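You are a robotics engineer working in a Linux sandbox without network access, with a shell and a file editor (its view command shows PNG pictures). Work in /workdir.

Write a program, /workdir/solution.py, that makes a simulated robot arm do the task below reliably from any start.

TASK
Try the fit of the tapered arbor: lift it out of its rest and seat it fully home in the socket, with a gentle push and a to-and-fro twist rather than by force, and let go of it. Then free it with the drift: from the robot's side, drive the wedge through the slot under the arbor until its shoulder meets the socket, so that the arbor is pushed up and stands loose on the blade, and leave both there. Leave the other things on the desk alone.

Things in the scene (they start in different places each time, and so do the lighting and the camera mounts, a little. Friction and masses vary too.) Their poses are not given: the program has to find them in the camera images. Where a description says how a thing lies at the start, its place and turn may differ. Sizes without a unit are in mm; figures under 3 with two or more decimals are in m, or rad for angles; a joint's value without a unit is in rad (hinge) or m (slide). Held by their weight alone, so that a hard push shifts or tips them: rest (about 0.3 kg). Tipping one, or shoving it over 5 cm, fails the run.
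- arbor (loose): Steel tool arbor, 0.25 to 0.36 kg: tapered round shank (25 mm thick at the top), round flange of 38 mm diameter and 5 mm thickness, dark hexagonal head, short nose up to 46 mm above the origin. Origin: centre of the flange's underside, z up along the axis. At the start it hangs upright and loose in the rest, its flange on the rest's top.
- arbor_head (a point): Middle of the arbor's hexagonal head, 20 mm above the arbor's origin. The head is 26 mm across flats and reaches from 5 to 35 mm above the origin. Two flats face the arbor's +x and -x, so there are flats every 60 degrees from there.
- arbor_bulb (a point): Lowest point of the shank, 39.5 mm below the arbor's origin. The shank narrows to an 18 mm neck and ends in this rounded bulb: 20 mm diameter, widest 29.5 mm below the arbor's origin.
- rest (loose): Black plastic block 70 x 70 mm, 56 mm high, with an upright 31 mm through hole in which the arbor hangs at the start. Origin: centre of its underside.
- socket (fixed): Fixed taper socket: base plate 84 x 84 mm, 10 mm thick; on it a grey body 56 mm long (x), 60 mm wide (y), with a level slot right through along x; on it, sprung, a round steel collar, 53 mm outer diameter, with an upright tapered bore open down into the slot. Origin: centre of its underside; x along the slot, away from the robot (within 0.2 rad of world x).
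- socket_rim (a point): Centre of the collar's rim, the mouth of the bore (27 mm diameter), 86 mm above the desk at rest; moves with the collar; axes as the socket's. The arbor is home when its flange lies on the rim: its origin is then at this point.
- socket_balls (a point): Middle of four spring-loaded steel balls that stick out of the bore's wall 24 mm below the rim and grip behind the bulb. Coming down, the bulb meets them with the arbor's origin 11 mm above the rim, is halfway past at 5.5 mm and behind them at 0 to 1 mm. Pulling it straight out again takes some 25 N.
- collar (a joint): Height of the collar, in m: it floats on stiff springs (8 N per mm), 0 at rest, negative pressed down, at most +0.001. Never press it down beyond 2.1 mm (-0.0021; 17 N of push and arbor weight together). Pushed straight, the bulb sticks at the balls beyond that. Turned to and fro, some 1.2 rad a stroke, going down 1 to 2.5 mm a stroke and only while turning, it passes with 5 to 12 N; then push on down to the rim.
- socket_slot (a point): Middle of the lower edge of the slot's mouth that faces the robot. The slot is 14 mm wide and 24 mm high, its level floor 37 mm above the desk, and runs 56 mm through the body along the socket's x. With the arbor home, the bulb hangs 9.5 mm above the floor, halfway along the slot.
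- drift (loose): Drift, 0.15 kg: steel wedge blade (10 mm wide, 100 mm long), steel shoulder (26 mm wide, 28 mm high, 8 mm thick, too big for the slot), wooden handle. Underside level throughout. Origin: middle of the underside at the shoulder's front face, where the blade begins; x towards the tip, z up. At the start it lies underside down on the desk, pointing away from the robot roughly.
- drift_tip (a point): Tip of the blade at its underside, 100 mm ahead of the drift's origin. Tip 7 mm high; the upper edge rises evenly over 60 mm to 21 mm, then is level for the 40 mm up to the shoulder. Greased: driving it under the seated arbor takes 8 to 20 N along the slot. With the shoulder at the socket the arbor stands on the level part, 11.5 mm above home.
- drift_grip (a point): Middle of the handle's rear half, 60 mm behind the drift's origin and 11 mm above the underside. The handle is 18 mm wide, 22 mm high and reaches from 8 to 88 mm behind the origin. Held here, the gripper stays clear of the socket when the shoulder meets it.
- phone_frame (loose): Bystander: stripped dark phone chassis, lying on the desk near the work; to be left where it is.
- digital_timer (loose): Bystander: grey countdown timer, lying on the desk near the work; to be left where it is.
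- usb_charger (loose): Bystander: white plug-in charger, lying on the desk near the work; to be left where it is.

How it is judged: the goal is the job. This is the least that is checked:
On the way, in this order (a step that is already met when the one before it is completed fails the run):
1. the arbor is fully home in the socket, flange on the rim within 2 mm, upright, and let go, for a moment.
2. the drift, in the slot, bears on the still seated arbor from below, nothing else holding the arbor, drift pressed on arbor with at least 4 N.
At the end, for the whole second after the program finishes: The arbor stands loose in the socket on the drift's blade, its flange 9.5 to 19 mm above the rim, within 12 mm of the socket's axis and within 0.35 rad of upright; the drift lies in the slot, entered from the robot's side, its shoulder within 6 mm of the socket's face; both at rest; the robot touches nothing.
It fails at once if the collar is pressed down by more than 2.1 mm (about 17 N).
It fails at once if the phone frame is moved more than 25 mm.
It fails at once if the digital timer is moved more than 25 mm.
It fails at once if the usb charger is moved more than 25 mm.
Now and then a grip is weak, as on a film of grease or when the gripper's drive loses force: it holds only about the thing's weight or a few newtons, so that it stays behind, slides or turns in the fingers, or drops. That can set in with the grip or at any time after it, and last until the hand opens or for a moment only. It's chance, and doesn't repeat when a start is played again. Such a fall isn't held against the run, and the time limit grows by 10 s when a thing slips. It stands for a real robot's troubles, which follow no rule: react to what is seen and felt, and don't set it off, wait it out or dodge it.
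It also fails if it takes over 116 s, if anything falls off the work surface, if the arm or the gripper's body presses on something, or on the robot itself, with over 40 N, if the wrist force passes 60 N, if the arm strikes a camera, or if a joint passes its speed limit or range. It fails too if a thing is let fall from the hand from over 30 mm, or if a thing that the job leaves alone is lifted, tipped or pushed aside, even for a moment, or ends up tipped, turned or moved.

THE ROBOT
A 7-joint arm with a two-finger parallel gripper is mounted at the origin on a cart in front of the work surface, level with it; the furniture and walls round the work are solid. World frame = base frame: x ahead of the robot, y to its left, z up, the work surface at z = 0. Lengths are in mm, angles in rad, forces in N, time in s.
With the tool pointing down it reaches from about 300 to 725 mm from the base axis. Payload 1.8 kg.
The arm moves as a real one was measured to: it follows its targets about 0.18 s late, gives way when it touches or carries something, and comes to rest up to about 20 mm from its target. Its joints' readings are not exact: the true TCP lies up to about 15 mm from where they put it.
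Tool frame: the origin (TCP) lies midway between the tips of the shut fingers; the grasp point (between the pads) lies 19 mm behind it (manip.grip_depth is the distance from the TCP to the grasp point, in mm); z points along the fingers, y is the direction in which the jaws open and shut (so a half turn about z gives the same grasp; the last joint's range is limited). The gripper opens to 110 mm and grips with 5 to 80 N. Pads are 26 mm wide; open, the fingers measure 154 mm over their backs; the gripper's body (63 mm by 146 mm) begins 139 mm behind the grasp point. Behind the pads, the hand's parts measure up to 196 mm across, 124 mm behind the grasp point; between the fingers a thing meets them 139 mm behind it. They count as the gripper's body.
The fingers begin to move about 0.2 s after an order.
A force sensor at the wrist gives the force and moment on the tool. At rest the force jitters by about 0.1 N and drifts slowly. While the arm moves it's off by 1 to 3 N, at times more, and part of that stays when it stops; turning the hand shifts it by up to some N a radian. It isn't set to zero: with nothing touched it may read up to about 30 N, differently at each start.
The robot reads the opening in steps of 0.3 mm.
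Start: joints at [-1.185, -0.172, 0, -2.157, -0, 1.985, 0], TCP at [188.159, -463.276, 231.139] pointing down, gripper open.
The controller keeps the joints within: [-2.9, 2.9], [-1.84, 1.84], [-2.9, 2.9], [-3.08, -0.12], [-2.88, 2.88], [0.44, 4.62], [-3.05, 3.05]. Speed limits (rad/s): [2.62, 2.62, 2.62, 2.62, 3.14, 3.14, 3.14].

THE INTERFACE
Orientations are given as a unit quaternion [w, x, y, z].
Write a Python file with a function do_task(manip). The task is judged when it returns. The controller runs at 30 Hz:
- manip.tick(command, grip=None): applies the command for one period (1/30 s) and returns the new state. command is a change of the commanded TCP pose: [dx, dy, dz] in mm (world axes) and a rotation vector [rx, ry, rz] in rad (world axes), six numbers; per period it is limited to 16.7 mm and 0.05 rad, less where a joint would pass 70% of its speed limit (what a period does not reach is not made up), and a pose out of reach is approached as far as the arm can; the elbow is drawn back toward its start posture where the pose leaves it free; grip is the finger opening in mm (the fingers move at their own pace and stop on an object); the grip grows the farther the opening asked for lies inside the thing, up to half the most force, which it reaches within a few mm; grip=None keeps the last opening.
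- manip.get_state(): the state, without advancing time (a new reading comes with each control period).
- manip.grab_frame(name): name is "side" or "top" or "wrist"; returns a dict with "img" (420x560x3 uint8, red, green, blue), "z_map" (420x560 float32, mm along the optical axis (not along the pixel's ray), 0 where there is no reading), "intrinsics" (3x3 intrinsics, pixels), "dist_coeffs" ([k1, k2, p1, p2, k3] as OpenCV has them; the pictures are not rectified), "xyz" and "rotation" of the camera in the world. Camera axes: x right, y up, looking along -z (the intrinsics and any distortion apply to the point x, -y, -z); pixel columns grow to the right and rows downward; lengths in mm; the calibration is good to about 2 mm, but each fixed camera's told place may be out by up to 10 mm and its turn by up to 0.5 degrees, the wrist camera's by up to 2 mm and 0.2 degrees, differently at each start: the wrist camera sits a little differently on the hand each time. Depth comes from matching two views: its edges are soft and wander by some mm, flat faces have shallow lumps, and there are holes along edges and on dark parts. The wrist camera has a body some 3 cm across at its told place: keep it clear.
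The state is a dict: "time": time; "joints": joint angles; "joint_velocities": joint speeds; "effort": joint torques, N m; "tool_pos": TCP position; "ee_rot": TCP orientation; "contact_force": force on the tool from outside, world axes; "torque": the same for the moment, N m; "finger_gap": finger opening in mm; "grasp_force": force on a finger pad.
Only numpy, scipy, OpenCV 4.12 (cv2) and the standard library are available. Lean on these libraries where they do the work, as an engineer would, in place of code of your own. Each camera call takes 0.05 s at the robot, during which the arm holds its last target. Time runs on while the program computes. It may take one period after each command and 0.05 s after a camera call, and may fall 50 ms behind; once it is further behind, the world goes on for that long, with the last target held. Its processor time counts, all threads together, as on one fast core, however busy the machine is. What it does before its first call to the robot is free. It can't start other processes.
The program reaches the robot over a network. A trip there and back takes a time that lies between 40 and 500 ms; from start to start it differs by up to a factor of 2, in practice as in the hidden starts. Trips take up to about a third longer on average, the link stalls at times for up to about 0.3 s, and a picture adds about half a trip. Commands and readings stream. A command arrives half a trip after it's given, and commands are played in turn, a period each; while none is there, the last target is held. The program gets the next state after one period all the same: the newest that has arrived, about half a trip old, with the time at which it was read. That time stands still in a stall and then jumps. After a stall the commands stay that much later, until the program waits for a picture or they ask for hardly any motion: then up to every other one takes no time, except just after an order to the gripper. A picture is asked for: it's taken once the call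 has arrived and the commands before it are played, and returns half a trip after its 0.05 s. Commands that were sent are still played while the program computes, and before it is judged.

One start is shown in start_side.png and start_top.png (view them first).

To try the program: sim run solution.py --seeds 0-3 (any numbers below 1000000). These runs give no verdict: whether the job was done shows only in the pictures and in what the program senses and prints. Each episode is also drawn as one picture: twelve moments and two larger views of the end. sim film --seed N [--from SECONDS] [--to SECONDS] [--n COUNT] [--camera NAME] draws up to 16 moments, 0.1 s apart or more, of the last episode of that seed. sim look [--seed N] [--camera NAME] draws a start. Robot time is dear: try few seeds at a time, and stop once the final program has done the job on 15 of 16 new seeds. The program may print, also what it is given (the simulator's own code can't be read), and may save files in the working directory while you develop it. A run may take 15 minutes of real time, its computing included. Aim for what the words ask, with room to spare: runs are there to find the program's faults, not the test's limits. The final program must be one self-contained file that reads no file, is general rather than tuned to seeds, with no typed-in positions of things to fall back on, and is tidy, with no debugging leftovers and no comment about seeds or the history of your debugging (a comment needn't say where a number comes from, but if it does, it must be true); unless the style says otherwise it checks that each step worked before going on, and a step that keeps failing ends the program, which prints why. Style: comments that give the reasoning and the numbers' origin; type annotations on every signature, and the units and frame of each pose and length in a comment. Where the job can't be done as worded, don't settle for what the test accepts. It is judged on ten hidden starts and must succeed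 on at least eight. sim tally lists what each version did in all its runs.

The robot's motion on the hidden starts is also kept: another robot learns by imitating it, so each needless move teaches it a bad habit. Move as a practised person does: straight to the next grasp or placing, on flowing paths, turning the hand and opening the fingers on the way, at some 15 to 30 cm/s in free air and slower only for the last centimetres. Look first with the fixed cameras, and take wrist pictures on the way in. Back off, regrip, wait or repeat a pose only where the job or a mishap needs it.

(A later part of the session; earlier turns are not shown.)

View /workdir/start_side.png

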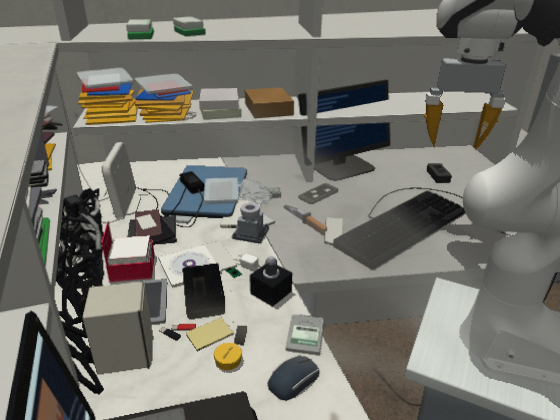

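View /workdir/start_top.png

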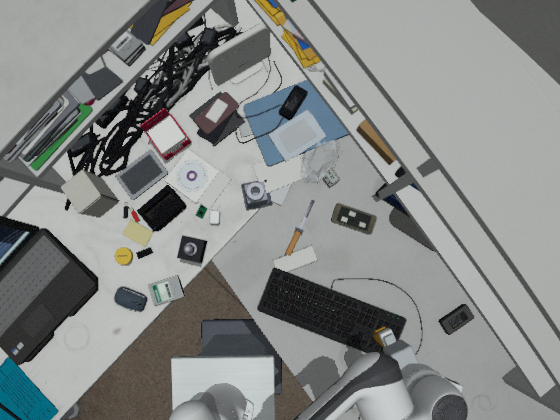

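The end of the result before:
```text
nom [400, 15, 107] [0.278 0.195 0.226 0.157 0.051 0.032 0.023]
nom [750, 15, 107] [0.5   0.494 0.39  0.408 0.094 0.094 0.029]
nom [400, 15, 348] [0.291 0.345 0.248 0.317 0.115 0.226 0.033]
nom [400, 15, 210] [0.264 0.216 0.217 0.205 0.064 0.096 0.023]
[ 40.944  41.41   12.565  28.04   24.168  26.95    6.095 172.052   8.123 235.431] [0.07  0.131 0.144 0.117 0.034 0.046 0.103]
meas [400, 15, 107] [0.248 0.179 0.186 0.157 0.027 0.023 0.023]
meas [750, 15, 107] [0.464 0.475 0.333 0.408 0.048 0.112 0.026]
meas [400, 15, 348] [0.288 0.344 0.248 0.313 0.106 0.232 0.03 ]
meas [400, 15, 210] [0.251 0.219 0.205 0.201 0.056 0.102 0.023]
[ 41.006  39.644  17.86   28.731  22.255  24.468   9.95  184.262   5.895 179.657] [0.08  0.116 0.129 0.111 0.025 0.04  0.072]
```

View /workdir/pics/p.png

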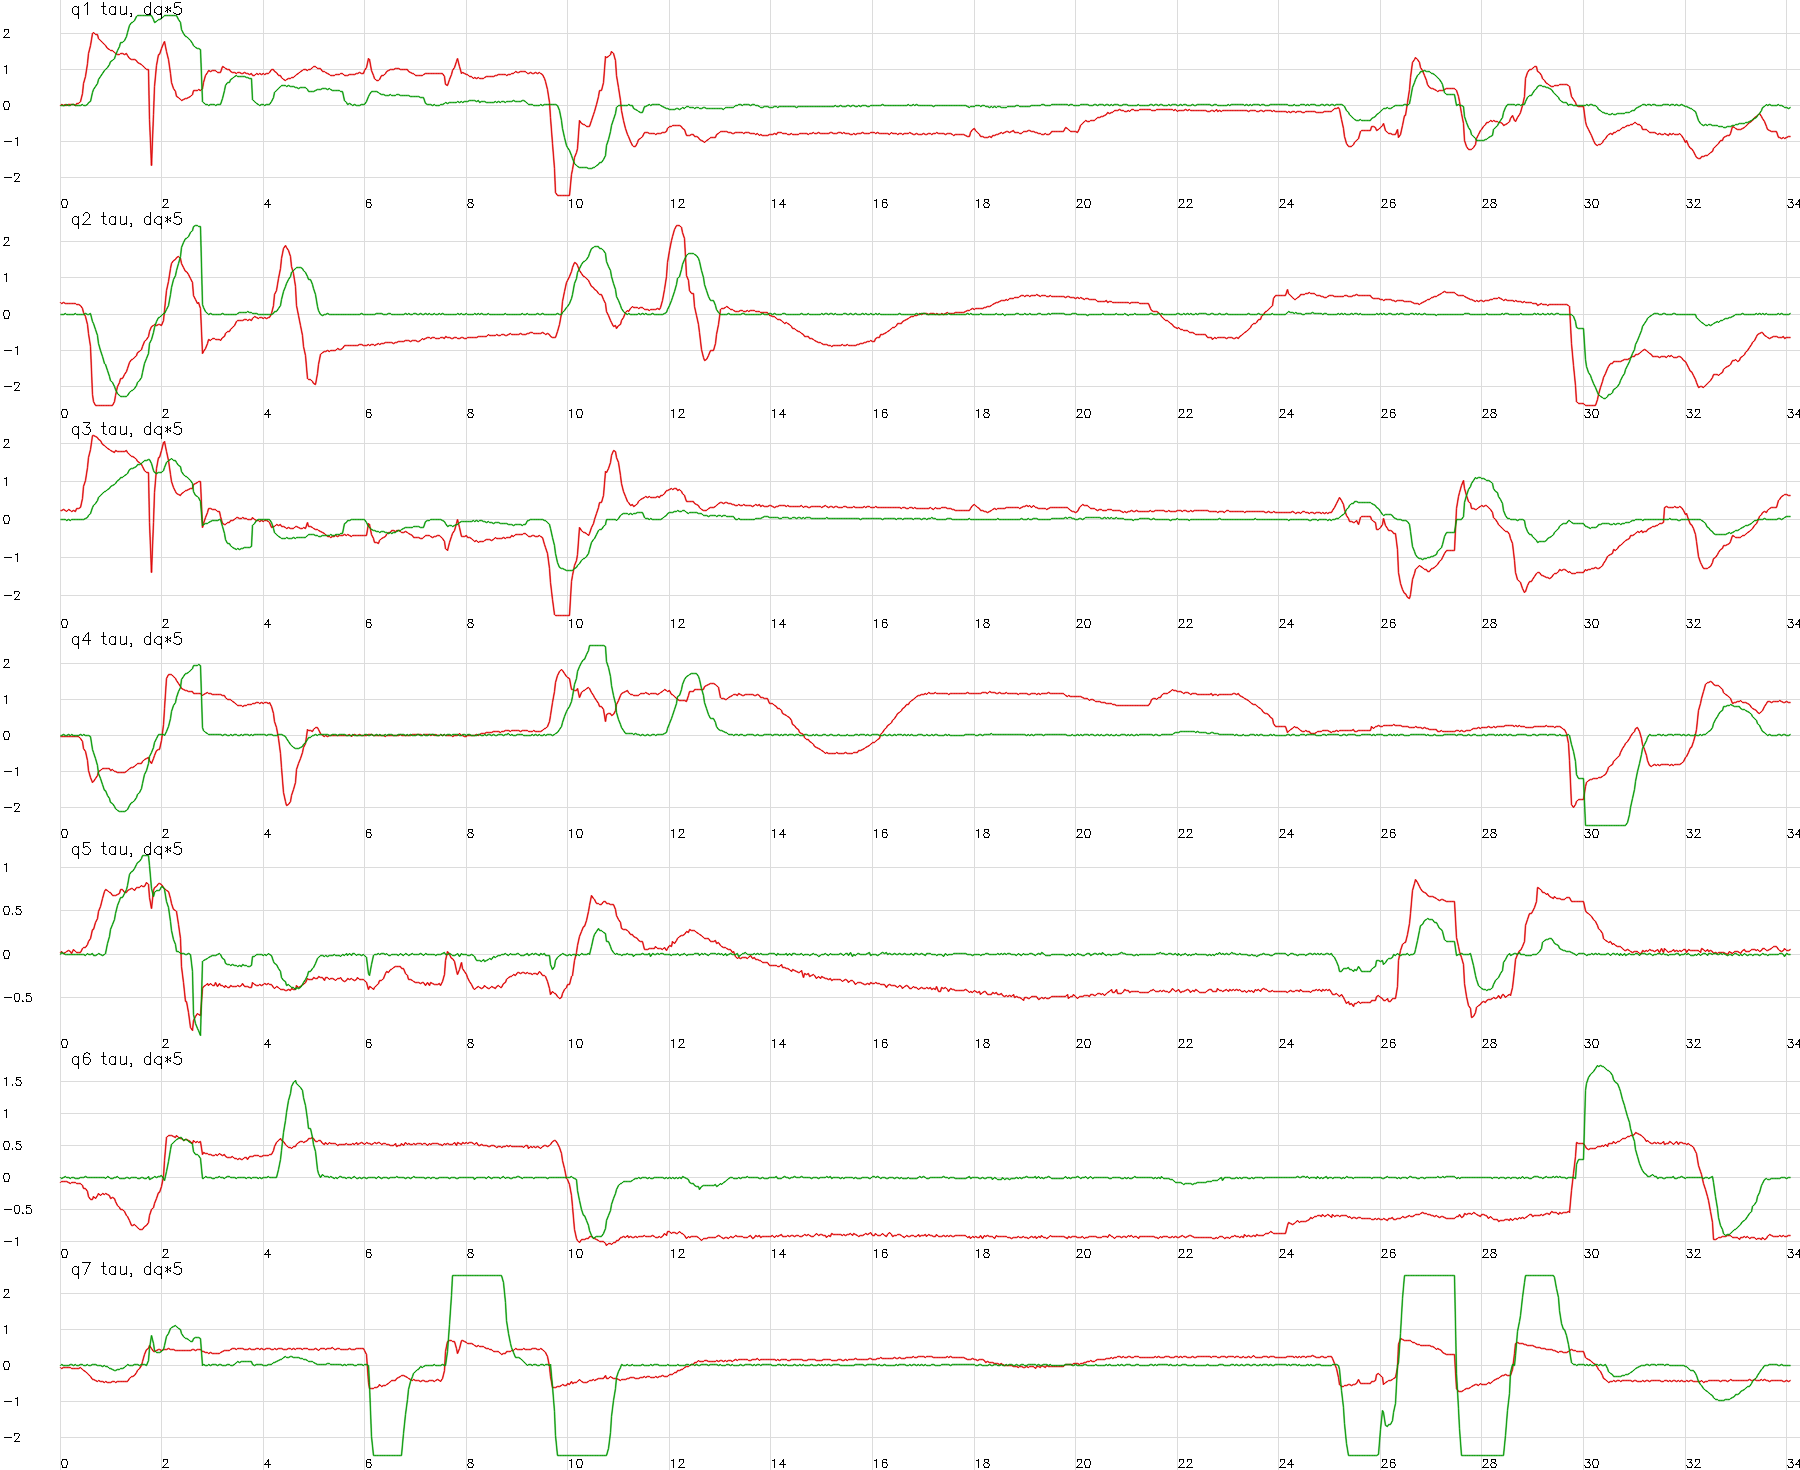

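```bash
cd /workdir; cat > dev/fake.py <<'E'
from common import *
MS=[4.97,.647,3.229,3.588,1.226,1.667,.7355]
CM=np.array([(.0039,.0021,-.0476),(-.0031,-.0287,.0035),(.0275,.0393,-.0665),(-.0532,.1044,.0275),(-.012,.0411,-.0384),(.0601,-.0141,-.0105),(.0105,-.0043,.0616)])
IN=np.array([(.7,.7,.009),(.008,.028,.026),(.037,.036,.011),(.026,.02,.028),(.036,.029,.0086),(.002,.0044,.0054),(.0125,.01,.0048)])
def mass(q):
    Ts=fk(q,True);M=np.eye(7)*.15
    Z=np.array([T[:3,2] for T in Ts]);O=np.array([T[:3,3] for T in Ts])/1000
    for k,m,c,I in [(k,MS[k],CM[k],IN[k]) for k in range(7)]+[(6,1.2,np.array([0,0,.17]),np.array([.006,.004,.003]))]:
        R=Ts[k][:3,:3];Jv=np.cross(Z,O[k]+R@c-O).T;Jw=Z.T.copy();Jv[:,k+1:]=0;Jw[:,k+1:]=0
        M+=m*Jv.T@Jv+Jw.T@R@np.diag(I)@R.T@Jw
    return M
class Fake:
    grip_depth=18.9
    def __init__(s,rtt=.27,f=(.85,.8,.45,1.05,.55,.72,.45),b=(0,0,0,0,0,0,0),seed=0,ext=None):
        s.q=np.array([-1.185,-0.1643,0,-2.156,0,1.9854,0]);s.qd=s.q.copy();s.qf=s.q.copy();s.dq=np.zeros(7);s.f=np.array(f);s.b=np.array(b);s.rtt=rtt
        s.t=0;s.hist=[];s.queue=[];s.fr=np.zeros(7);s.rng=np.random.default_rng(seed);s.ext=ext;s.F=np.zeros(3);s.stall=0;s.g=110;s.rec()
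    def rec(s):
        _,p,R=jac(s.q);x=Ro.from_matrix(R).as_quat()
        s.hist.append(dict(time=s.t,joints=s.q.copy(),joint_velocities=s.dq.copy(),tool_pos=p,ee_rot=np.r_[x[3],x[:3]],contact_force=s.F.copy(),torque=np.zeros(3),finger_gap=s.g,grasp_force=0))
    def period(s):
        if s.queue and s.queue[0][0]<=s.t+1e-6:
            c=s.queue.pop(0)[1];J,p,R=jac(s.qd);p=p+c[:3];R=Ro.from_rotvec(c[3:]).as_matrix()@R
            Jp=np.linalg.pinv(J);s.qd=s.qd-.025*(np.eye(7)-Jp@J)[:,2]*s.qd[2]
            for i in range(2):
                J,p1,R1=jac(s.qd);s.qd=s.qd+np.linalg.pinv(J)@np.r_[(p-p1)/1000,Ro.from_matrix(R@R1.T).as_rotvec()]
        J=jac(s.q,107)[0];K=np.diag([40,30,50,25,35,25,10.])+J.T@np.diag([400]*3+[15]*3)@J;D=np.diag([4,6,5,5,3,2,1.])+J.T@np.diag([37]*3+[2]*3)@J
        M=mass(s.q);h=1/240;A=np.linalg.inv(M+h*D);Jt,p,_=jac(s.q);q0=s.q.copy()
        for i in range(8):
            s.qf+=(s.qd-s.qf)*h/.05
            if s.ext: s.F=s.ext(p+1000*Jt[:3]@(s.q-q0),1000*Jt[:3]@s.dq)
            v=A@(M@s.dq+h*(K@(s.qf-s.q)-s.b+Jt[:3].T@s.F+s.fr))
            for it in range(6):
                for j in range(7):
                    n=min(max(s.fr[j]-v[j]/(h*A[j,j]),-s.f[j]),s.f[j]);v+=A[:,j]*h*(n-s.fr[j]);s.fr[j]=n
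            s.dq=v;s.q=s.q+h*v
        s.t+=1/30;s.rec()
    def get_state(s): return s.hist[max(0,len(s.hist)-1-int(round(s.rtt*15)))]
    def tick(s,c,grip=None):
        if grip is not None: s.g=grip
        s.queue.append((s.t+s.rtt/2,np.array(c,float)));s.period();return s.get_state()
    def grab_frame(s,n):
        while s.queue: s.period()
        for i in range(int((.05+s.rtt)*30)): s.period()
if __name__=='__main__':
    log,fr=pickle.load(open('data/c1_499004.pkl','rb'));m=Fake();pics={i for _,i,_,_ in fr}
    p=fr[0][3]['tool_pos'];R=q2R(fr[0][3]['ee_rot']);out=[]
    for i,l in enumerate(log):
        if i in pics:m.grab_frame('')
        out.append(m.tick(np.r_[l[0]-p,Ro.from_matrix(l[1]@R.T).as_rotvec()]));p,R=l[0],l[1]
    def err(S): return np.array([np.r_[np.clip(s['tool_pos']-l[0],-12,12),np.clip(Ro.from_matrix(q2R(s['ee_rot'])@l[1].T).as_rotvec(),-.04,.04)] for s,l in zip(S,log)])
    a=err([l[3] for l in log]);b=err(out);t=np.arange(len(log))/30
    plot([(n+' real, model',t,np.c_[a[:,k],b[:,k]]) for k,n in enumerate('x y z rx ry rz'.split())],'pics/p.png')
    np.set_printoptions(precision=2,suppress=True)
    for i in (300,600,960):
        q=log[i][3]['joints'];J=jac(q,107)[0];K=np.diag([40,30,50,25,35,25,10.])+J.T@np.diag([400]*3+[15]*3)@J;Jt=jac(q)[0]
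        print(Jt@np.linalg.inv(K)@Jt.T*1000, 1/np.diag(Jt@np.linalg.inv(mass(q))@Jt.T))
E
time python3 dev/fake.py
```

View /workdir/pics/p.png

```text
[[ 3.27  0.05  0.84  0.57 -6.88 -0.08]
 [ 0.05  2.97  0.15  3.75 -0.57  0.36]
 [ 0.84  0.15  1.93  0.52 -2.82 -0.01]
 [ 0.57  3.75  0.52 13.96 -1.4  -4.04]
 [-6.88 -0.57 -2.82 -1.4  21.66 -0.78]
 [-0.08  0.36 -0.01 -4.04 -0.78 42.48]] [1.74 2.18 5.81 0.29 0.23 0.12]
[[ 3.25  0.04  0.7  -0.52 -7.22  0.04]
 [ 0.04  3.5  -0.12  4.97  0.5   0.49]
 [ 0.7  -0.12  2.12 -0.46 -2.61 -0.01]
 [-0.52  4.97 -0.46 17.31  0.86 -3.85]
 [-7.22  0.5  -2.61  0.86 21.02  0.62]
 [ 0.04  0.49 -0.01 -3.85  0.62 41.62]] [1.71 1.7  5.37 0.23 0.23 0.13]
[[ 3.36 -0.19  0.92 -1.12 -6.81  0.11]
 [-0.19  2.74 -0.23  3.08  1.04  0.34]
 [ 0.92 -0.23  1.8  -0.62 -2.64  0.01]
 [-1.12  3.08 -0.62 10.94  2.77 -3.57]
 [-6.81  1.04 -2.64  2.77 21.13  1.02]
 [ 0.11  0.34  0.01 -3.57  1.02 43.18]] [1.73 2.57 6.47 0.38 0.23 0.1 ]

real	0m5.683s
user	0m6.039s
sys	0m0.092s
```

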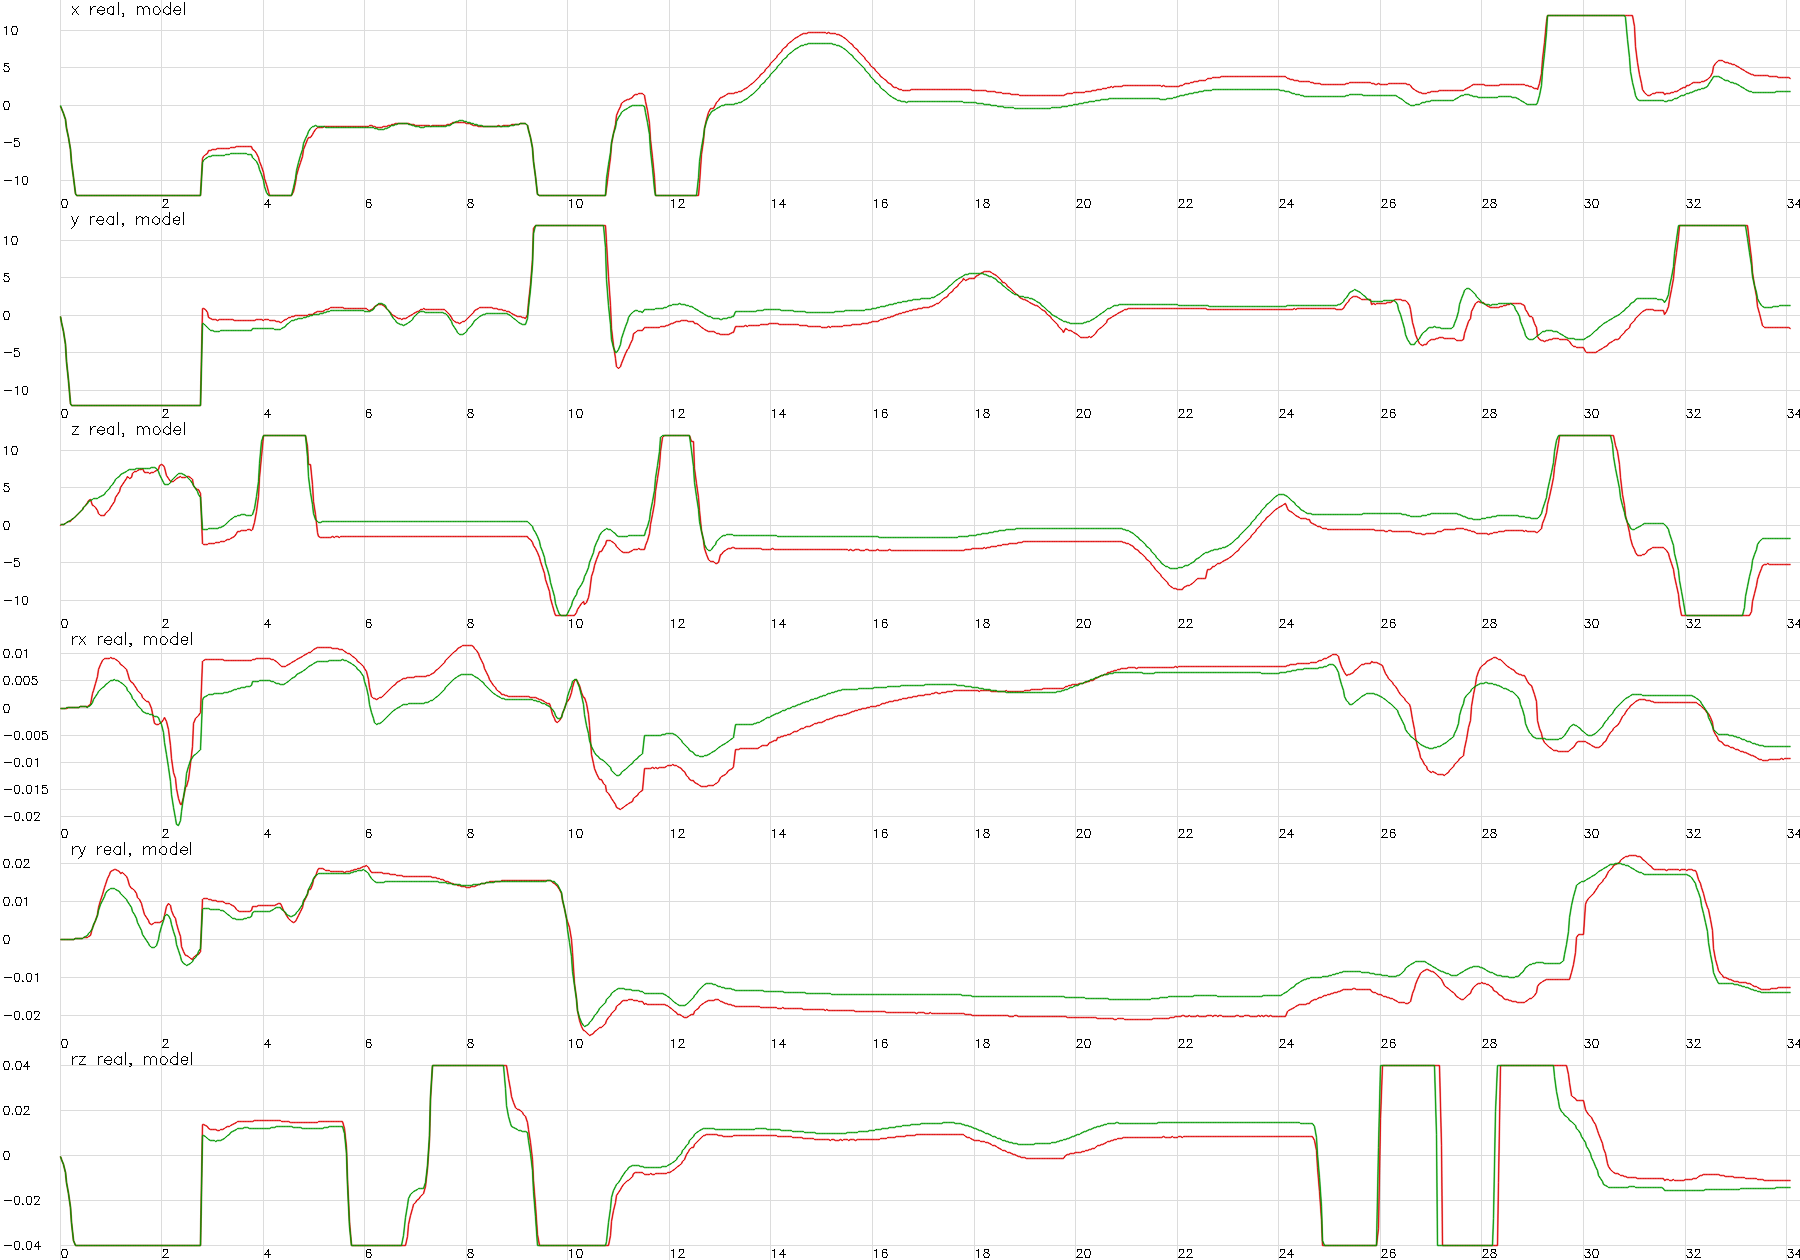

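```bash
cd /workdir; cat > dev/v4.py <<'E'
from common import *
np.set_printoptions(precision=2,suppress=True,linewidth=160)
def lev(f,s):
    P=cloud(f);p=P.reshape(-1,3); p=p[np.isfinite(p[:,2])]; p=p[abs(p[:,2])<20]
    A=np.c_[p[:,:2]-s['tool_pos'][:2],np.ones(len(p))]; m=np.ones(len(p),bool)
    for t in (10,6,4,3,2,1.5,1.5,1.5):
        c=np.linalg.lstsq(A[m],p[m,2],rcond=None)[0]; m=abs(A@c-p[:,2])<t
    R=Ro.from_rotvec([-c[1],c[0],0]).as_matrix()
    return P,(P-s['tool_pos'])@R.T+s['tool_pos']-[0,0,c[2]]
ims=[]
for fn in ('499004','483612'):
  log,fr=pickle.load(open('data/c1_%s.pkl'%fn,'rb'));row=[]
  for tag,i,f,s in fr[2:]:
    P0,P=lev(f,s)
    if tag.startswith('rest'):
        m=(np.linalg.norm(P[...,:2]-s['tool_pos'][:2],axis=2)<60)&(P[...,2]>88)&(P[...,2]<112)
        c=P[m].mean(0);r=np.linalg.norm(P[...,:2]-c[:2],axis=2)
        print(tag,c,P0[m].mean(0),[round(float(np.median(P[(r>=a)&(r<a+3)&(P[...,2]<115)][:,2])),1) for a in range(0,33,3)])
    if tag=='sock55':
        m=(np.linalg.norm(P[...,:2]-s['tool_pos'][:2],axis=2)<110)&(P[...,2]>80)&(P[...,2]<95)
        c=P[m].mean(0);r=np.linalg.norm(P[...,:2]-c[:2],axis=2)
        print(tag,c,[round(float(np.median(P[(r>=a)&(r<a+3)&(P[...,2]<115)][:,2])),1) for a in range(0,51,3)]); print(np.histogram(P[(r>30)&(r<38)][:,2],np.arange(56,84,2)))
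    g=lambda a:(255*(a[...,::-1]/255.)**.6).astype(np.uint8)
    if tag=='rest135': row.append(cv2.resize(g(f['img'])[160:260,255:355],(475,475),interpolation=cv2.INTER_CUBIC))
    if tag=='sock55': row.append(cv2.resize(g(f['img'])[105:215,250:360],(475,475),interpolation=cv2.INTER_CUBIC))
    if tag=='drift': row.append(cv2.resize(g(f['img'])[0:240,110:510],(790,475),interpolation=cv2.INTER_CUBIC))
  ims.append(np.hstack(row))
cv2.imwrite('pics/m.png',np.vstack(ims))
E
python3 dev/v4.py; sim film --seed 2 --from 34 --to 39 --n 4 --camera side
```

View /workdir/pics/m.png

View /workdir/pics/film_4_2.png

```text
rest_moving [514.   129.65  96.79] [515.4  128.04 102.12] [101.8, 101.2, 98.5, 91.9, 72.3, 60.8, 57.3, 56.1, 55.9, 55.8, 55.7]
rest200 [513.9  129.33  96.53] [515.42 127.79 102.07] [101.4, 101.0, 98.0, 90.2, 72.5, 60.2, 57.1, 56.1, 56.1, 56.0, 56.0]
rest135 [513.91 130.09  96.63] [514.42 129.67 101.88] [101.6, 101.6, 98.5, 92.3, 75.8, 60.5, 56.9, 56.1, 56.0, 56.1, 55.9]
rest135y+ [513.73 131.13  96.83] [514.18 130.69 102.08] [101.6, 101.5, 98.5, 90.2, 71.0, 60.8, 56.7, 56.2, 56.0, 56.0, 55.9]
rest135y- [512.82 130.83  96.91] [513.39 130.44 102.25] [102.1, 101.6, 99.3, 92.9, 77.9, 61.0, 57.5, 56.2, 56.0, 55.9, 55.9]
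sock55 [ 665.28 -140.92   85.13] [36.9, 37.1, 37.7, 47.8, 76.8, 85.6, 85.9, 85.6, 80.0, 58.4, 53.9, 32.0, 13.9, 12.5, 11.2, 9.9, 8.7]
(array([125,  41,   9,   7,   3,   5,   4,   2,   1,   0,   0,   0,   0]), array([56, 58, 60, 62, 64, 66, 68, 70, 72, 74, 76, 78, 80, 82]))
rest_moving [496.54 123.69  97.76] [498.02 121.56  97.98] [103.2, 102.5, 99.6, 92.9, 74.1, 61.3, 57.8, 56.7, 56.6, 56.5, 56.5]
rest200 [497.34 124.93  97.58] [498.94 122.88  98.  ] [103.1, 102.4, 99.3, 91.9, 71.4, 60.4, 57.5, 56.9, 56.6, 56.6, 56.5]
rest135 [497.13 126.38  97.38] [497.72 125.76  98.15] [102.8, 102.4, 99.5, 92.3, 73.2, 61.4, 57.6, 56.8, 56.7, 56.6, 56.6]
rest135y+ [497.64 125.87  97.68] [498.24 125.26  98.52] [102.6, 102.5, 99.9, 92.3, 73.8, 61.5, 57.6, 56.8, 56.6, 56.6, 56.4]
rest135y- [496.94 128.1   97.62] [497.52 127.51  98.45] [102.7, 102.4, 100.1, 93.2, 76.3, 61.3, 58.0, 56.9, 56.7, 56.6, 56.5]
sock55 [ 640.47 -124.48   85.87] [37.4, 37.7, 38.5, 48.5, 76.0, 86.4, 86.7, 86.5, 81.3, 59.5, 56.1, 39.6, 12.5, 10.8, 9.7, 8.0, 3.8]
(array([163,  73,  19,   5,   7,   1,   1,   0,   0,   0,   0,   0,   0]), array([56, 58, 60, 62, 64, 66, 68, 70, 72, 74, 76, 78, 80, 82]))
picture: /workdir/pics/part_0_2.png
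```

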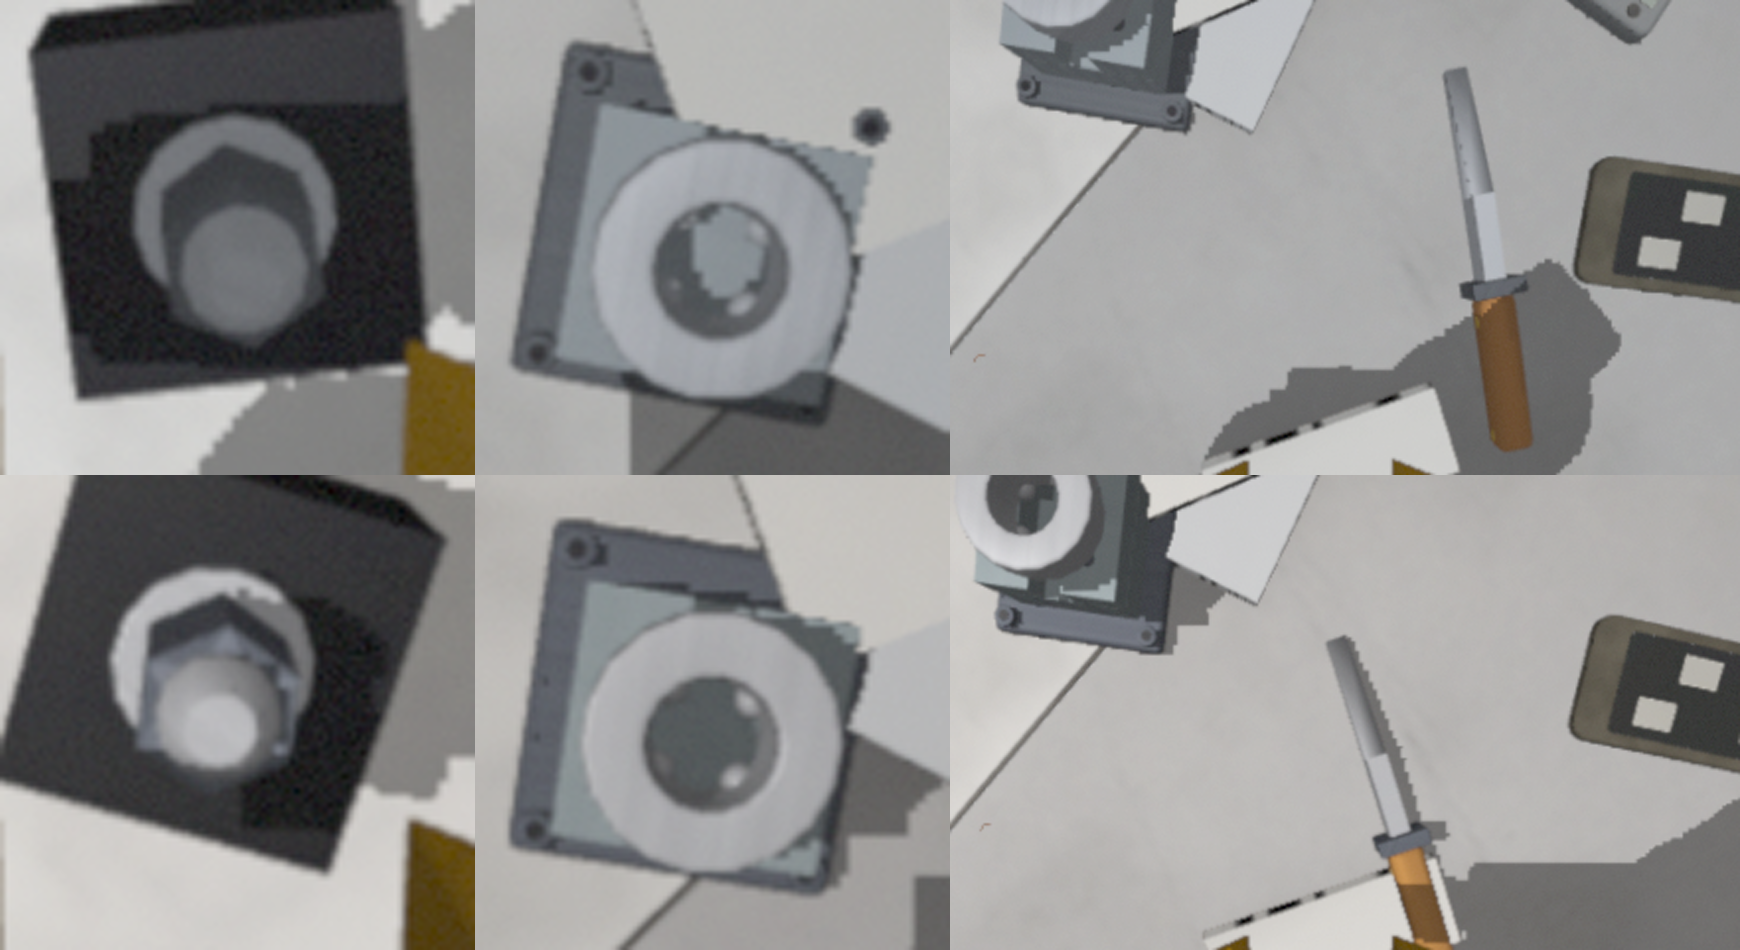

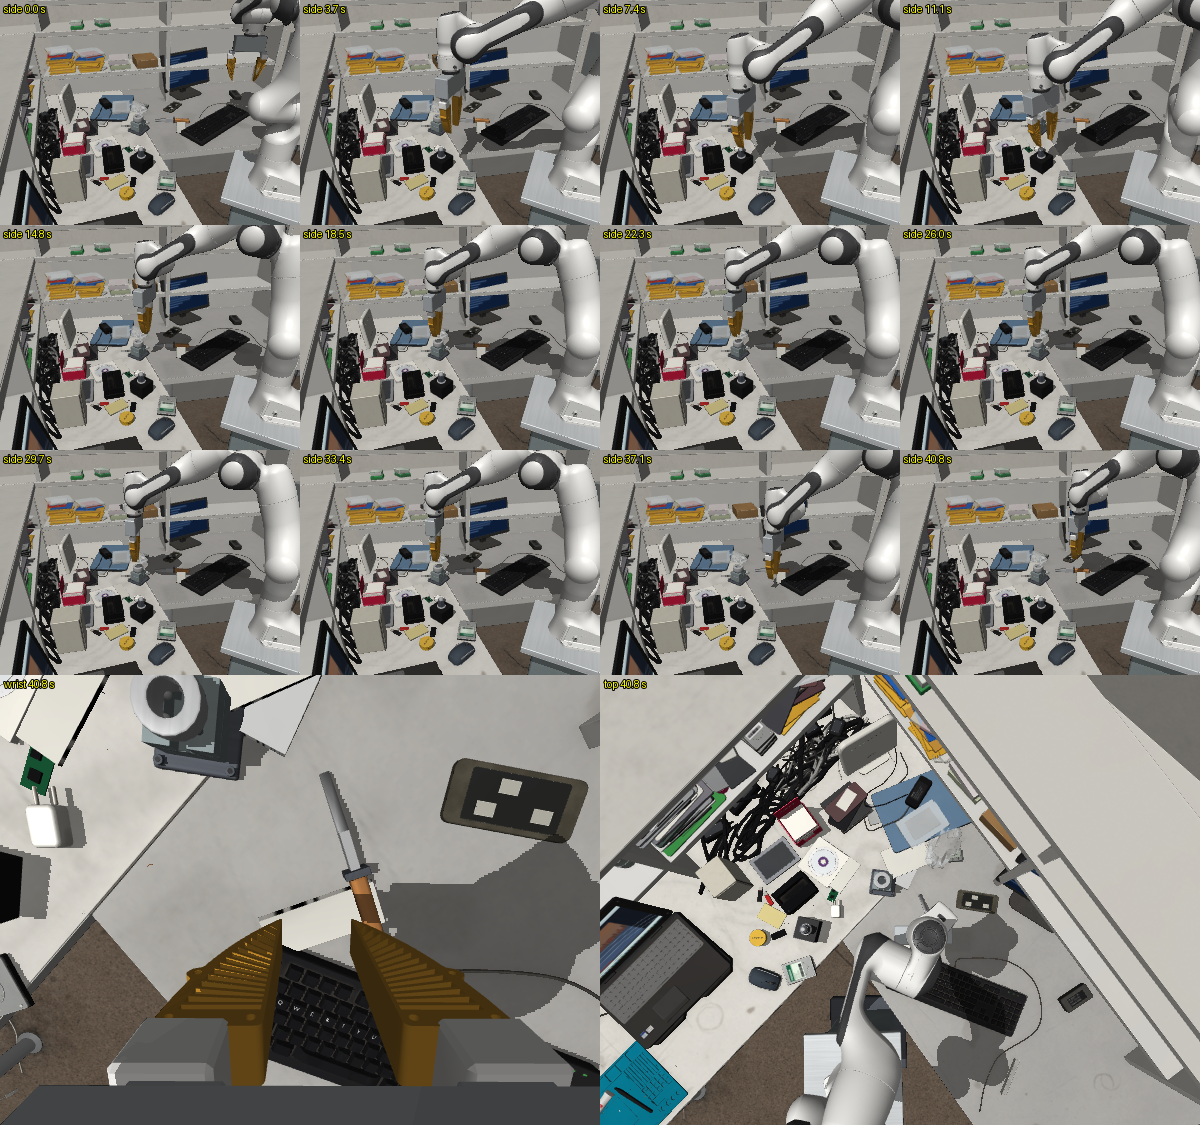

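```bash
cd /workdir; mkdir -p src; cat > src/a_head.py <<'E'
"""Seat a tapered arbor in its socket with a twist, then free it with the drift.

The arm is soft (2 to 3 mm per newton), its joints stick, and its readings are up to
15 mm and 0.02 rad off. So the top camera only says where to go; each fit is measured
with the wrist camera a few centimetres before it is made, where those errors cancel.
The commands are offset by a model of the arm's springs and friction, and the same
model turns a wanted push into a command, so no force hangs on fast feedback.

Units: mm, rad, N, s (moments in N m). Frames:
  world  the robot's base: x ahead, y left, z up, desk at z = 0;
  tool   origin at the TCP, z along the fingers, y across the jaws, camera on the +x side;
  arbor, socket, drift  as in the task's description.
"""
from __future__ import annotations

import itertools
from collections import deque
from dataclasses import dataclass
from typing import Any, Callable, Iterator, Optional, Sequence

import cv2
import numpy as np
from scipy.interpolate import BPoly
from scipy.spatial.transform import Rotation

Array = np.ndarray
DT = 1 / 30  # s, control period
UP = np.array([0.0, 0.0, 1.0])

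# Sizes from the task's description, mm.
REST_TOP = 56.0  # world z of the rest's top
RIM = 86.0  # world z of the collar's rim
NOSE = 46.0  # arbor z of the nose's top
BULB = 39.5  # depth of the bulb's lowest point below the arbor's origin
HEAD_WIDTH = 26.0  # across the arbor's flats
BALLS_MET = 11.0  # the arbor's height above home when the bulb meets the balls
SLOT_FLOOR = 37.0  # world z
MOUTH = 28.0  # from the socket's axis to the slot's mouth
BLADE = 100.0  # drift x of the tip
HANDLE_WIDTH = 18.0
BODY_TOP = 56.0  # world z of the socket's grey body, measured in wrist depth pictures


class Failure(Exception):
    """A step that did not work and cannot be tried again."""


# ---------------------------------------------------------------- geometry

@dataclass(frozen=True)
class Pose:
    """A rigid pose: position p (mm) and rotation matrix R, in the frame its user names."""
    p: Array
    R: Array

    def __matmul__(self, other: Pose) -> Pose:
        return Pose(self.p + self.R @ other.p, self.R @ other.R)

    def inverse(self) -> Pose:
        return Pose(-self.R.T @ self.p, self.R.T)

    def at(self, points: Any) -> Array:
        """Points (mm) of this pose's own frame, in the parent frame."""
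        return np.asarray(points, float) @ self.R.T + self.p

    def local(self, points: Any) -> Array:
        """Points (mm) of the parent frame, in this pose's own frame."""
        return (np.asarray(points, float) - self.p) @ self.R

    def shifted(self, by: Any) -> Pose:
        """Moved by a vector (mm) along the parent frame's axes."""
        return Pose(self.p + by, self.R)

    def minus(self, other: Pose) -> Array:
        """Shift (mm) and rotation vector (rad), parent axes, that take other to this pose."""
        return np.r_[self.p - other.p, Rotation.from_matrix(self.R @ other.R.T).as_rotvec()]

    def plus(self, change: Array) -> Pose:
        """The inverse of minus."""
        return Pose(self.p + change[:3], turn(change[3:]) @ self.R)

    @property
    def yaw(self) -> float:
        """Heading (rad) of the x axis in the parent frame."""
        return float(np.arctan2(self.R[1, 0], self.R[0, 0]))


def turn(rotvec: Any) -> Array:
    return cv2.Rodrigues(np.asarray(rotvec, float))[0]


def from_quaternion(wxyz: Array) -> Array:
    return Rotation.from_quat(np.roll(wxyz, -1)).as_matrix()


def upright(p: Any, yaw: float) -> Pose:
    """World pose of a thing that stands level at p (mm) with the heading yaw (rad)."""
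    return Pose(np.asarray(p, float), turn(UP * yaw))


def hand_down(p: Any, yaw: float, lean: float = 0.0) -> Pose:
    """Tool pose at p (mm), fingers down but swung forward by lean (rad), heading yaw (rad)."""
    return Pose(np.asarray(p, float), turn(UP * yaw) @ turn([0, -lean, 0]) @ np.diag([1.0, -1, -1]))


def wrap(angle: float, period: float = 2 * np.pi) -> float:
    """The equivalent angle (rad) nearest to zero."""
    return (angle + period / 2) % period - period / 2

E
cat > src/b_arm.py <<'E'

# ---------------------------------------------------------------- the arm

# Modified Denavit-Hartenberg rows (a mm, d mm, alpha rad) of a Franka arm; with the tool
# length they reproduce the reported TCP from the reported joints.
LINKS = [(0, 333, 0), (0, 0, -np.pi / 2), (0, 316, np.pi / 2), (82.5, 0, np.pi / 2),
         (-82.5, 384, -np.pi / 2), (0, 0, np.pi / 2), (88, 0, np.pi / 2)]
FLANGE_LENGTH, TOOL_LENGTH = 107.0, 348.3  # mm along the last joint's axis
# The arm's springs and dry friction, matched to joint torques logged in free moves.
JOINT_SPRINGS = np.diag([40.0, 30, 50, 25, 35, 25, 10])  # N m/rad
FLANGE_SPRINGS = np.diag([400.0, 400, 400, 15, 15, 15])  # N/m, N m/rad
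JOINT_FRICTION = np.array([0.85, 0.8, 0.45, 1.05, 0.6, 0.75, 0.45])  # N m
ELBOW_RETURN = 0.025  # share of joint 3's angle that the controller takes back per period
ARM_LAG = 0.18  # s, from the robot's description
TO_MM = np.array([1000.0, 1000, 1000, 1, 1, 1])
ALL_AXES, NO_AXES = np.ones(6), np.zeros(6)


def kinematics(joints: Array) -> tuple[Pose, Array, Array]:
    """The TCP's pose as the readings have it, and the Jacobians (m, rad) of TCP and flange."""
    frame, axes, origins = np.eye(4), [], []
    for (a, d, alpha), angle in zip(LINKS, joints):
        ca, sa, c, s = np.cos(alpha), np.sin(alpha), np.cos(angle), np.sin(angle)
        frame = frame @ np.array([[c, -s, 0, a], [s * ca, c * ca, -sa, -d * sa],
                                  [s * sa, c * sa, ca, d * ca], [0, 0, 0, 1]])
        axes.append(frame[:3, 2])
        origins.append(frame[:3, 3])
    tcp, flange = (origins[-1] + length * axes[-1] for length in (TOOL_LENGTH, FLANGE_LENGTH))
    jacobians = [np.c_[np.cross(axes, point - np.array(origins)) / 1000, axes].T
                 for point in (tcp, flange)]
    return Pose(tcp, frame[:3, :3]), jacobians[0], jacobians[1]


def progress(cruise: float, ramp: float) -> Array:
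    """Shares (0 to 1) of a move, one per period: cruise (s) at full speed, eased over ramp (s)."""
    speed = np.convolve(np.ones(max(1, round(cruise / DT))), np.hanning(round(ramp / DT) + 2)[1:-1])
    return np.cumsum(speed) / speed.sum()


def curve(start: Pose, end: Pose, via: Sequence[Array] = (), speed: float = 270.0,
          ramp: float = 0.6, turned_by: float = 1.0) -> list[Pose]:
    """World poses, one per period, along a Bezier curve drawn towards the via points (mm).

    speed is in mm/s and ramp in s; the hand has finished turning at the share turned_by.
    """
    controls = np.array([start.p, *via, end.p])
    points = BPoly(controls[:, None, :], [0, 1])(np.linspace(0, 1, 80))
    along = np.r_[0, np.cumsum(np.linalg.norm(np.diff(points, axis=0), axis=1) + 1e-6)]
    rotation = end.minus(start)[3:]
    # 1.3 rad/s keeps under the controller's 0.05 rad a period.
    shares = progress(max(along[-1] / speed, np.linalg.norm(rotation) / 1.3 / turned_by), ramp)
    positions = np.stack([np.interp(shares * along[-1], along, axis) for axis in points.T], axis=1)
    return [Pose(p, turn(rotation * min(1.0, share / turned_by)) @ start.R)
            for p, share in zip(positions, shares)]


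class Arm:
    """Makes the TCP follow world poses in spite of friction, loads and inexact readings."""

    def __init__(self, manip: Any) -> None:
        self.manip = manip
        self.state = manip.get_state()
        # The readings' frame differs from the world by a tilt of the hand and a height (mm),
        # both found from the desk in each wrist picture.
        self.tilt = np.eye(3)
        self.height_error = 0.0
        self.round_trip = 0.3  # s; measured by each picture
        self.weight = 0.0  # N, of the thing in the hand
        self._command = self._reading()  # readings' frame, as are the goals
        self._goals: deque[Pose] = deque([self._command], maxlen=45)
        self._joints = np.array(self.state["joints"], float)  # rad, that reach the newest goal
        self._sliding = np.zeros(7)  # each joint's last direction of motion, -1 to 1
        self._trim = np.zeros(6)  # mm and rad, world axes: the error that the model leaves
        self._forces: deque[Array] = deque([self.state["contact_force"]], maxlen=4)
        self._force_zero = np.zeros(3)

    def _reading(self) -> Pose:
        return Pose(np.array(self.state["tool_pos"], float), from_quaternion(self.state["ee_rot"]))

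    def _to_world(self, pose: Pose) -> Pose:
        return Pose(pose.p - UP * self.height_error, self.tilt @ pose.R)

    @property
    def pose(self) -> Pose:
        """The TCP's world pose in the newest reading."""
        return self._to_world(self._reading())

    @property
    def goal(self) -> Pose:
        """The world pose that the TCP was last sent to."""
        return self._to_world(self._goals[-1])

    @property
    def delay(self) -> float:
        """Time (s) from a command until its effect shows in a reading."""
        return self.round_trip + ARM_LAG

    @property
    def gap(self) -> float:
        """The fingers' opening, mm."""
        return float(self.state["finger_gap"])

    @property
    def force(self) -> Array:
        """Smoothed force (N, world axes) on the tool since zero_force."""
        return np.mean(self._forces, axis=0) - self._force_zero

    def zero_force(self) -> None:
        self._force_zero = np.mean(self._forces, axis=0)

    def step(self, goal: Pose, grip: Optional[float] = None, push: Any = (0, 0, 0),
             trim: Array = ALL_AXES) -> None:
        """One period towards a world pose, with an opening grip (mm) and a push (N, world axes).

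        trim marks the world axes (shifts, then turns) on which the remaining error is
        integrated away; axes on which the hand is held by a contact must be left out.
        """
        goal = Pose(goal.p + UP * self.height_error, self.tilt.T @ goal.R)
        self._goals.append(goal)
        reached, jacobian, flange = kinematics(self._joints)
        inverse = np.linalg.pinv(jacobian)
        elbow = (np.eye(7) - inverse @ jacobian)[:, 2] * self._joints[2] * ELBOW_RETURN
        motion = inverse @ (goal.minus(reached) / TO_MM) - elbow
        self._joints += motion
        # A joint's friction is taken to change sides over 0.004 rad of travel.
        self._sliding = np.clip(self._sliding + motion / 0.002, -1, 1)
        torque = JOINT_FRICTION * self._sliding + jacobian[:3].T @ (UP * self.weight + push)
        springs = JOINT_SPRINGS + flange.T @ FLANGE_SPRINGS @ flange
        give = TO_MM * (jacobian @ np.linalg.solve(springs, torque))

        # A gain of 0.6 / delay settles an integrator with dead time with little overshoot.
        self._trim += trim * self._tracking_error() * (0.6 * DT / self.delay)
        self._trim = np.clip(self._trim, -TRIM_LIMIT, TRIM_LIMIT)

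        change = goal.plus(give + self._trim).minus(self._command)
        change[:3] *= min(1.0, 16.0 / max(np.linalg.norm(change[:3]), 1e-9))
        change[3:] *= min(1.0, 0.049 / max(np.linalg.norm(change[3:]), 1e-9))
        self._command = self._command.plus(change)
        self.state = self.manip.tick(change, grip)
        self._forces.append(self.state["contact_force"])

    def _tracking_error(self) -> Array:
        """How far (mm, rad; world axes) the reading is off the path, allowing for the delay."""
        reading = self._reading()
        due = round(self.delay / DT)
        ages = [min(age, len(self._goals)) for age in range(max(1, due - 3), due + 7)]
        goals = [self._goals[-age] for age in ages]
        shifts = np.array([goal.p for goal in goals]) - reading.p
        turns = Rotation.from_matrix(np.array([goal.R for goal in goals]) @ reading.R.T).as_rotvec()
        errors = np.c_[shifts, turns]
        # On each axis only what no delay in this range explains counts; fast moves, in which
        # inertia adds errors that vanish at rest, count less.
        unexplained = np.clip(0, errors.min(axis=0), errors.max(axis=0))
        speed = np.linalg.norm(shifts[0] - shifts[-1]) / (len(ages) * DT)
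        return np.clip(unexplained, -TRIM_LIMIT / 3, TRIM_LIMIT / 3) / (1 + (speed / 80) ** 2)

    def follow(self, path: Sequence[Pose], grip: Optional[float] = None,
               trim: Array = ALL_AXES) -> None:
        for pose in path:
            self.step(pose, grip, trim=trim)

    def hold(self, until: Callable[[], bool], limit: float, grip: Optional[float] = None,
             trim: Array = NO_AXES) -> bool:
        """Stay at the goal until the condition is met (True) or limit (s) has passed."""
        for _ in range(round(limit / DT)):
            self.step(self.goal, grip, trim=trim)
            if until():
                return True
        return False

    def picture(self, camera: str) -> dict:
        before = self.state["time"]
        frame = self.manip.grab_frame(camera)
        self.state = self.manip.get_state()
        # A picture takes one and a half trips and 0.05 s; a stall can only make it longer.
        trip = (self.state["time"] - before - 0.05) / 1.5
        self.round_trip = float(np.clip(min(trip, self.round_trip + 0.1), 0.04, 0.6))
        # The arm has caught up with its goal in the meantime.
        self._goals.extend([self._goals[-1]] * round(self.delay / DT))
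        return frame

    def look(self) -> View:
        """A wrist picture in world coordinates; the desk in it recalibrates the readings."""
        frame = self.picture("wrist")
        # The camera is mounted rigidly, so its told pose also dates the hand's for the picture.
        camera = Pose(np.array(frame["xyz"], float), from_quaternion(frame["rotation"]))
        hand = camera @ self.mount.inverse()
        self.tilt, self.height_error = desk_level(frame, camera, hand.p)
        return View(frame, self._to_world(hand) @ self.mount, self._to_world(hand))


TRIM_LIMIT = np.array([12.0, 12, 12, 0.045, 0.045, 0.045])  # mm, rad: about twice the friction's reach
E
cat > dev/t_arm.py <<'E'
from fake import *
exec(open('src/a_head.py').read().replace('from __future__ import annotations','')) if 0 else None
import types,sys,time
S=types.ModuleType('S');sys.modules['S']=S;exec(open('src/a_head.py').read()+open('src/b_arm.py').read(),S.__dict__)
np.set_printoptions(precision=1,suppress=True,linewidth=170)
def run(rtt,f,b):
    m=Fake(rtt,f,b);a=S.Arm(m);a.picture('top');a.round_trip=rtt
    def rep(n):
        e0=None
        for i in range(int(a.delay*30)): a.step(a.goal)
        print('  %-8s'%n,a.goal.minus(a.pose)*[1,1,1,1e3,1e3,1e3])
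    def pic(): a.picture('w');a.round_trip=rtt
    hd=S.hand_down
    a.follow(S.curve(a.goal,hd([490,125,135],0)));pic()
    a.follow(S.curve(a.goal,hd([505,130,64],.4),[np.array([505,130,110])],speed=120,ramp=.7,turned_by=.7));rep('arbor')
    a.follow(S.curve(a.goal,hd([625,-60,150],-.3),[np.array([505,130,160]),np.array([505,130,160])]));pic()
    a.follow(S.curve(a.goal,hd([660,-115,134],-.6),[np.array([660,-115,155])],speed=100,ramp=.7));rep('bore')
    a.follow(S.curve(a.goal,hd([470,-250,70],0.2,.2),[np.array([660,-115,200])]));pic()
    a.follow(S.curve(a.goal,hd([480,-255,6],0.2,.2),[np.array([480,-255,50])],speed=120,ramp=.7));rep('drift')
    a.follow(S.curve(a.goal,hd([465,-100,46],-0.1,.2),[np.array([470,-255,60]),np.array([420,-100,46])],speed=200,ramp=.7));pic();print('  pic     ',a.goal.minus(a.pose)*[1,1,1,1e3,1e3,1e3])
    a.follow(S.curve(a.goal,hd([480,-99,46],-0.1,.2),speed=25,ramp=.3));rep('slot')
for rtt in (.14,.3,.5):
    print(rtt);run(rtt,(.85,.8,.45,1.05,.65,.8,.4),(0,-.5,0,.1,0,-.15,0))
E
python3 dev/t_arm.py
```

```text
0.14
  arbor    [ 2.   0.5  2.6  3.3 -4.3  5.6]
  bore     [ 2.2 -0.7  2.6  0.8 -3.5 -3. ]
  drift    [-1.3  0.1  1.9  0.9 -6.3 11. ]
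  pic      [ 1.3 -5.2 -2.9 -6.   2.5  2.9]
  slot     [ 0.9  0.3  0.7  0.1 -1.4 -3.6]
0.3
  arbor    [ 1.9  0.5  2.9  3.4 -3.7  5. ]
  bore     [ 2.1 -0.3  2.3  1.1 -2.9 -2.8]
  drift    [-1.2  0.1  1.8  1.5 -5.1  9.1]
  pic      [ 0.3 -3.8 -2.1 -7.7  0.6  9.5]
  slot     [ 0.7  0.3  0.1  0.  -1.  -5.7]
0.5
  arbor    [ 1.7  0.4  2.9  3.5 -2.7  6.6]
  bore     [ 2.1 -0.1  1.8  1.2 -2.3 -2.7]
  drift    [-0.8 -0.1  2.2  1.5 -4.9  7.1]
  pic      [-0.  -3.3 -1.8 -8.3 -0.8 13.5]
  slot     [ 0.6  0.1 -0.7 -0.7 -0.2 -4.2]
```

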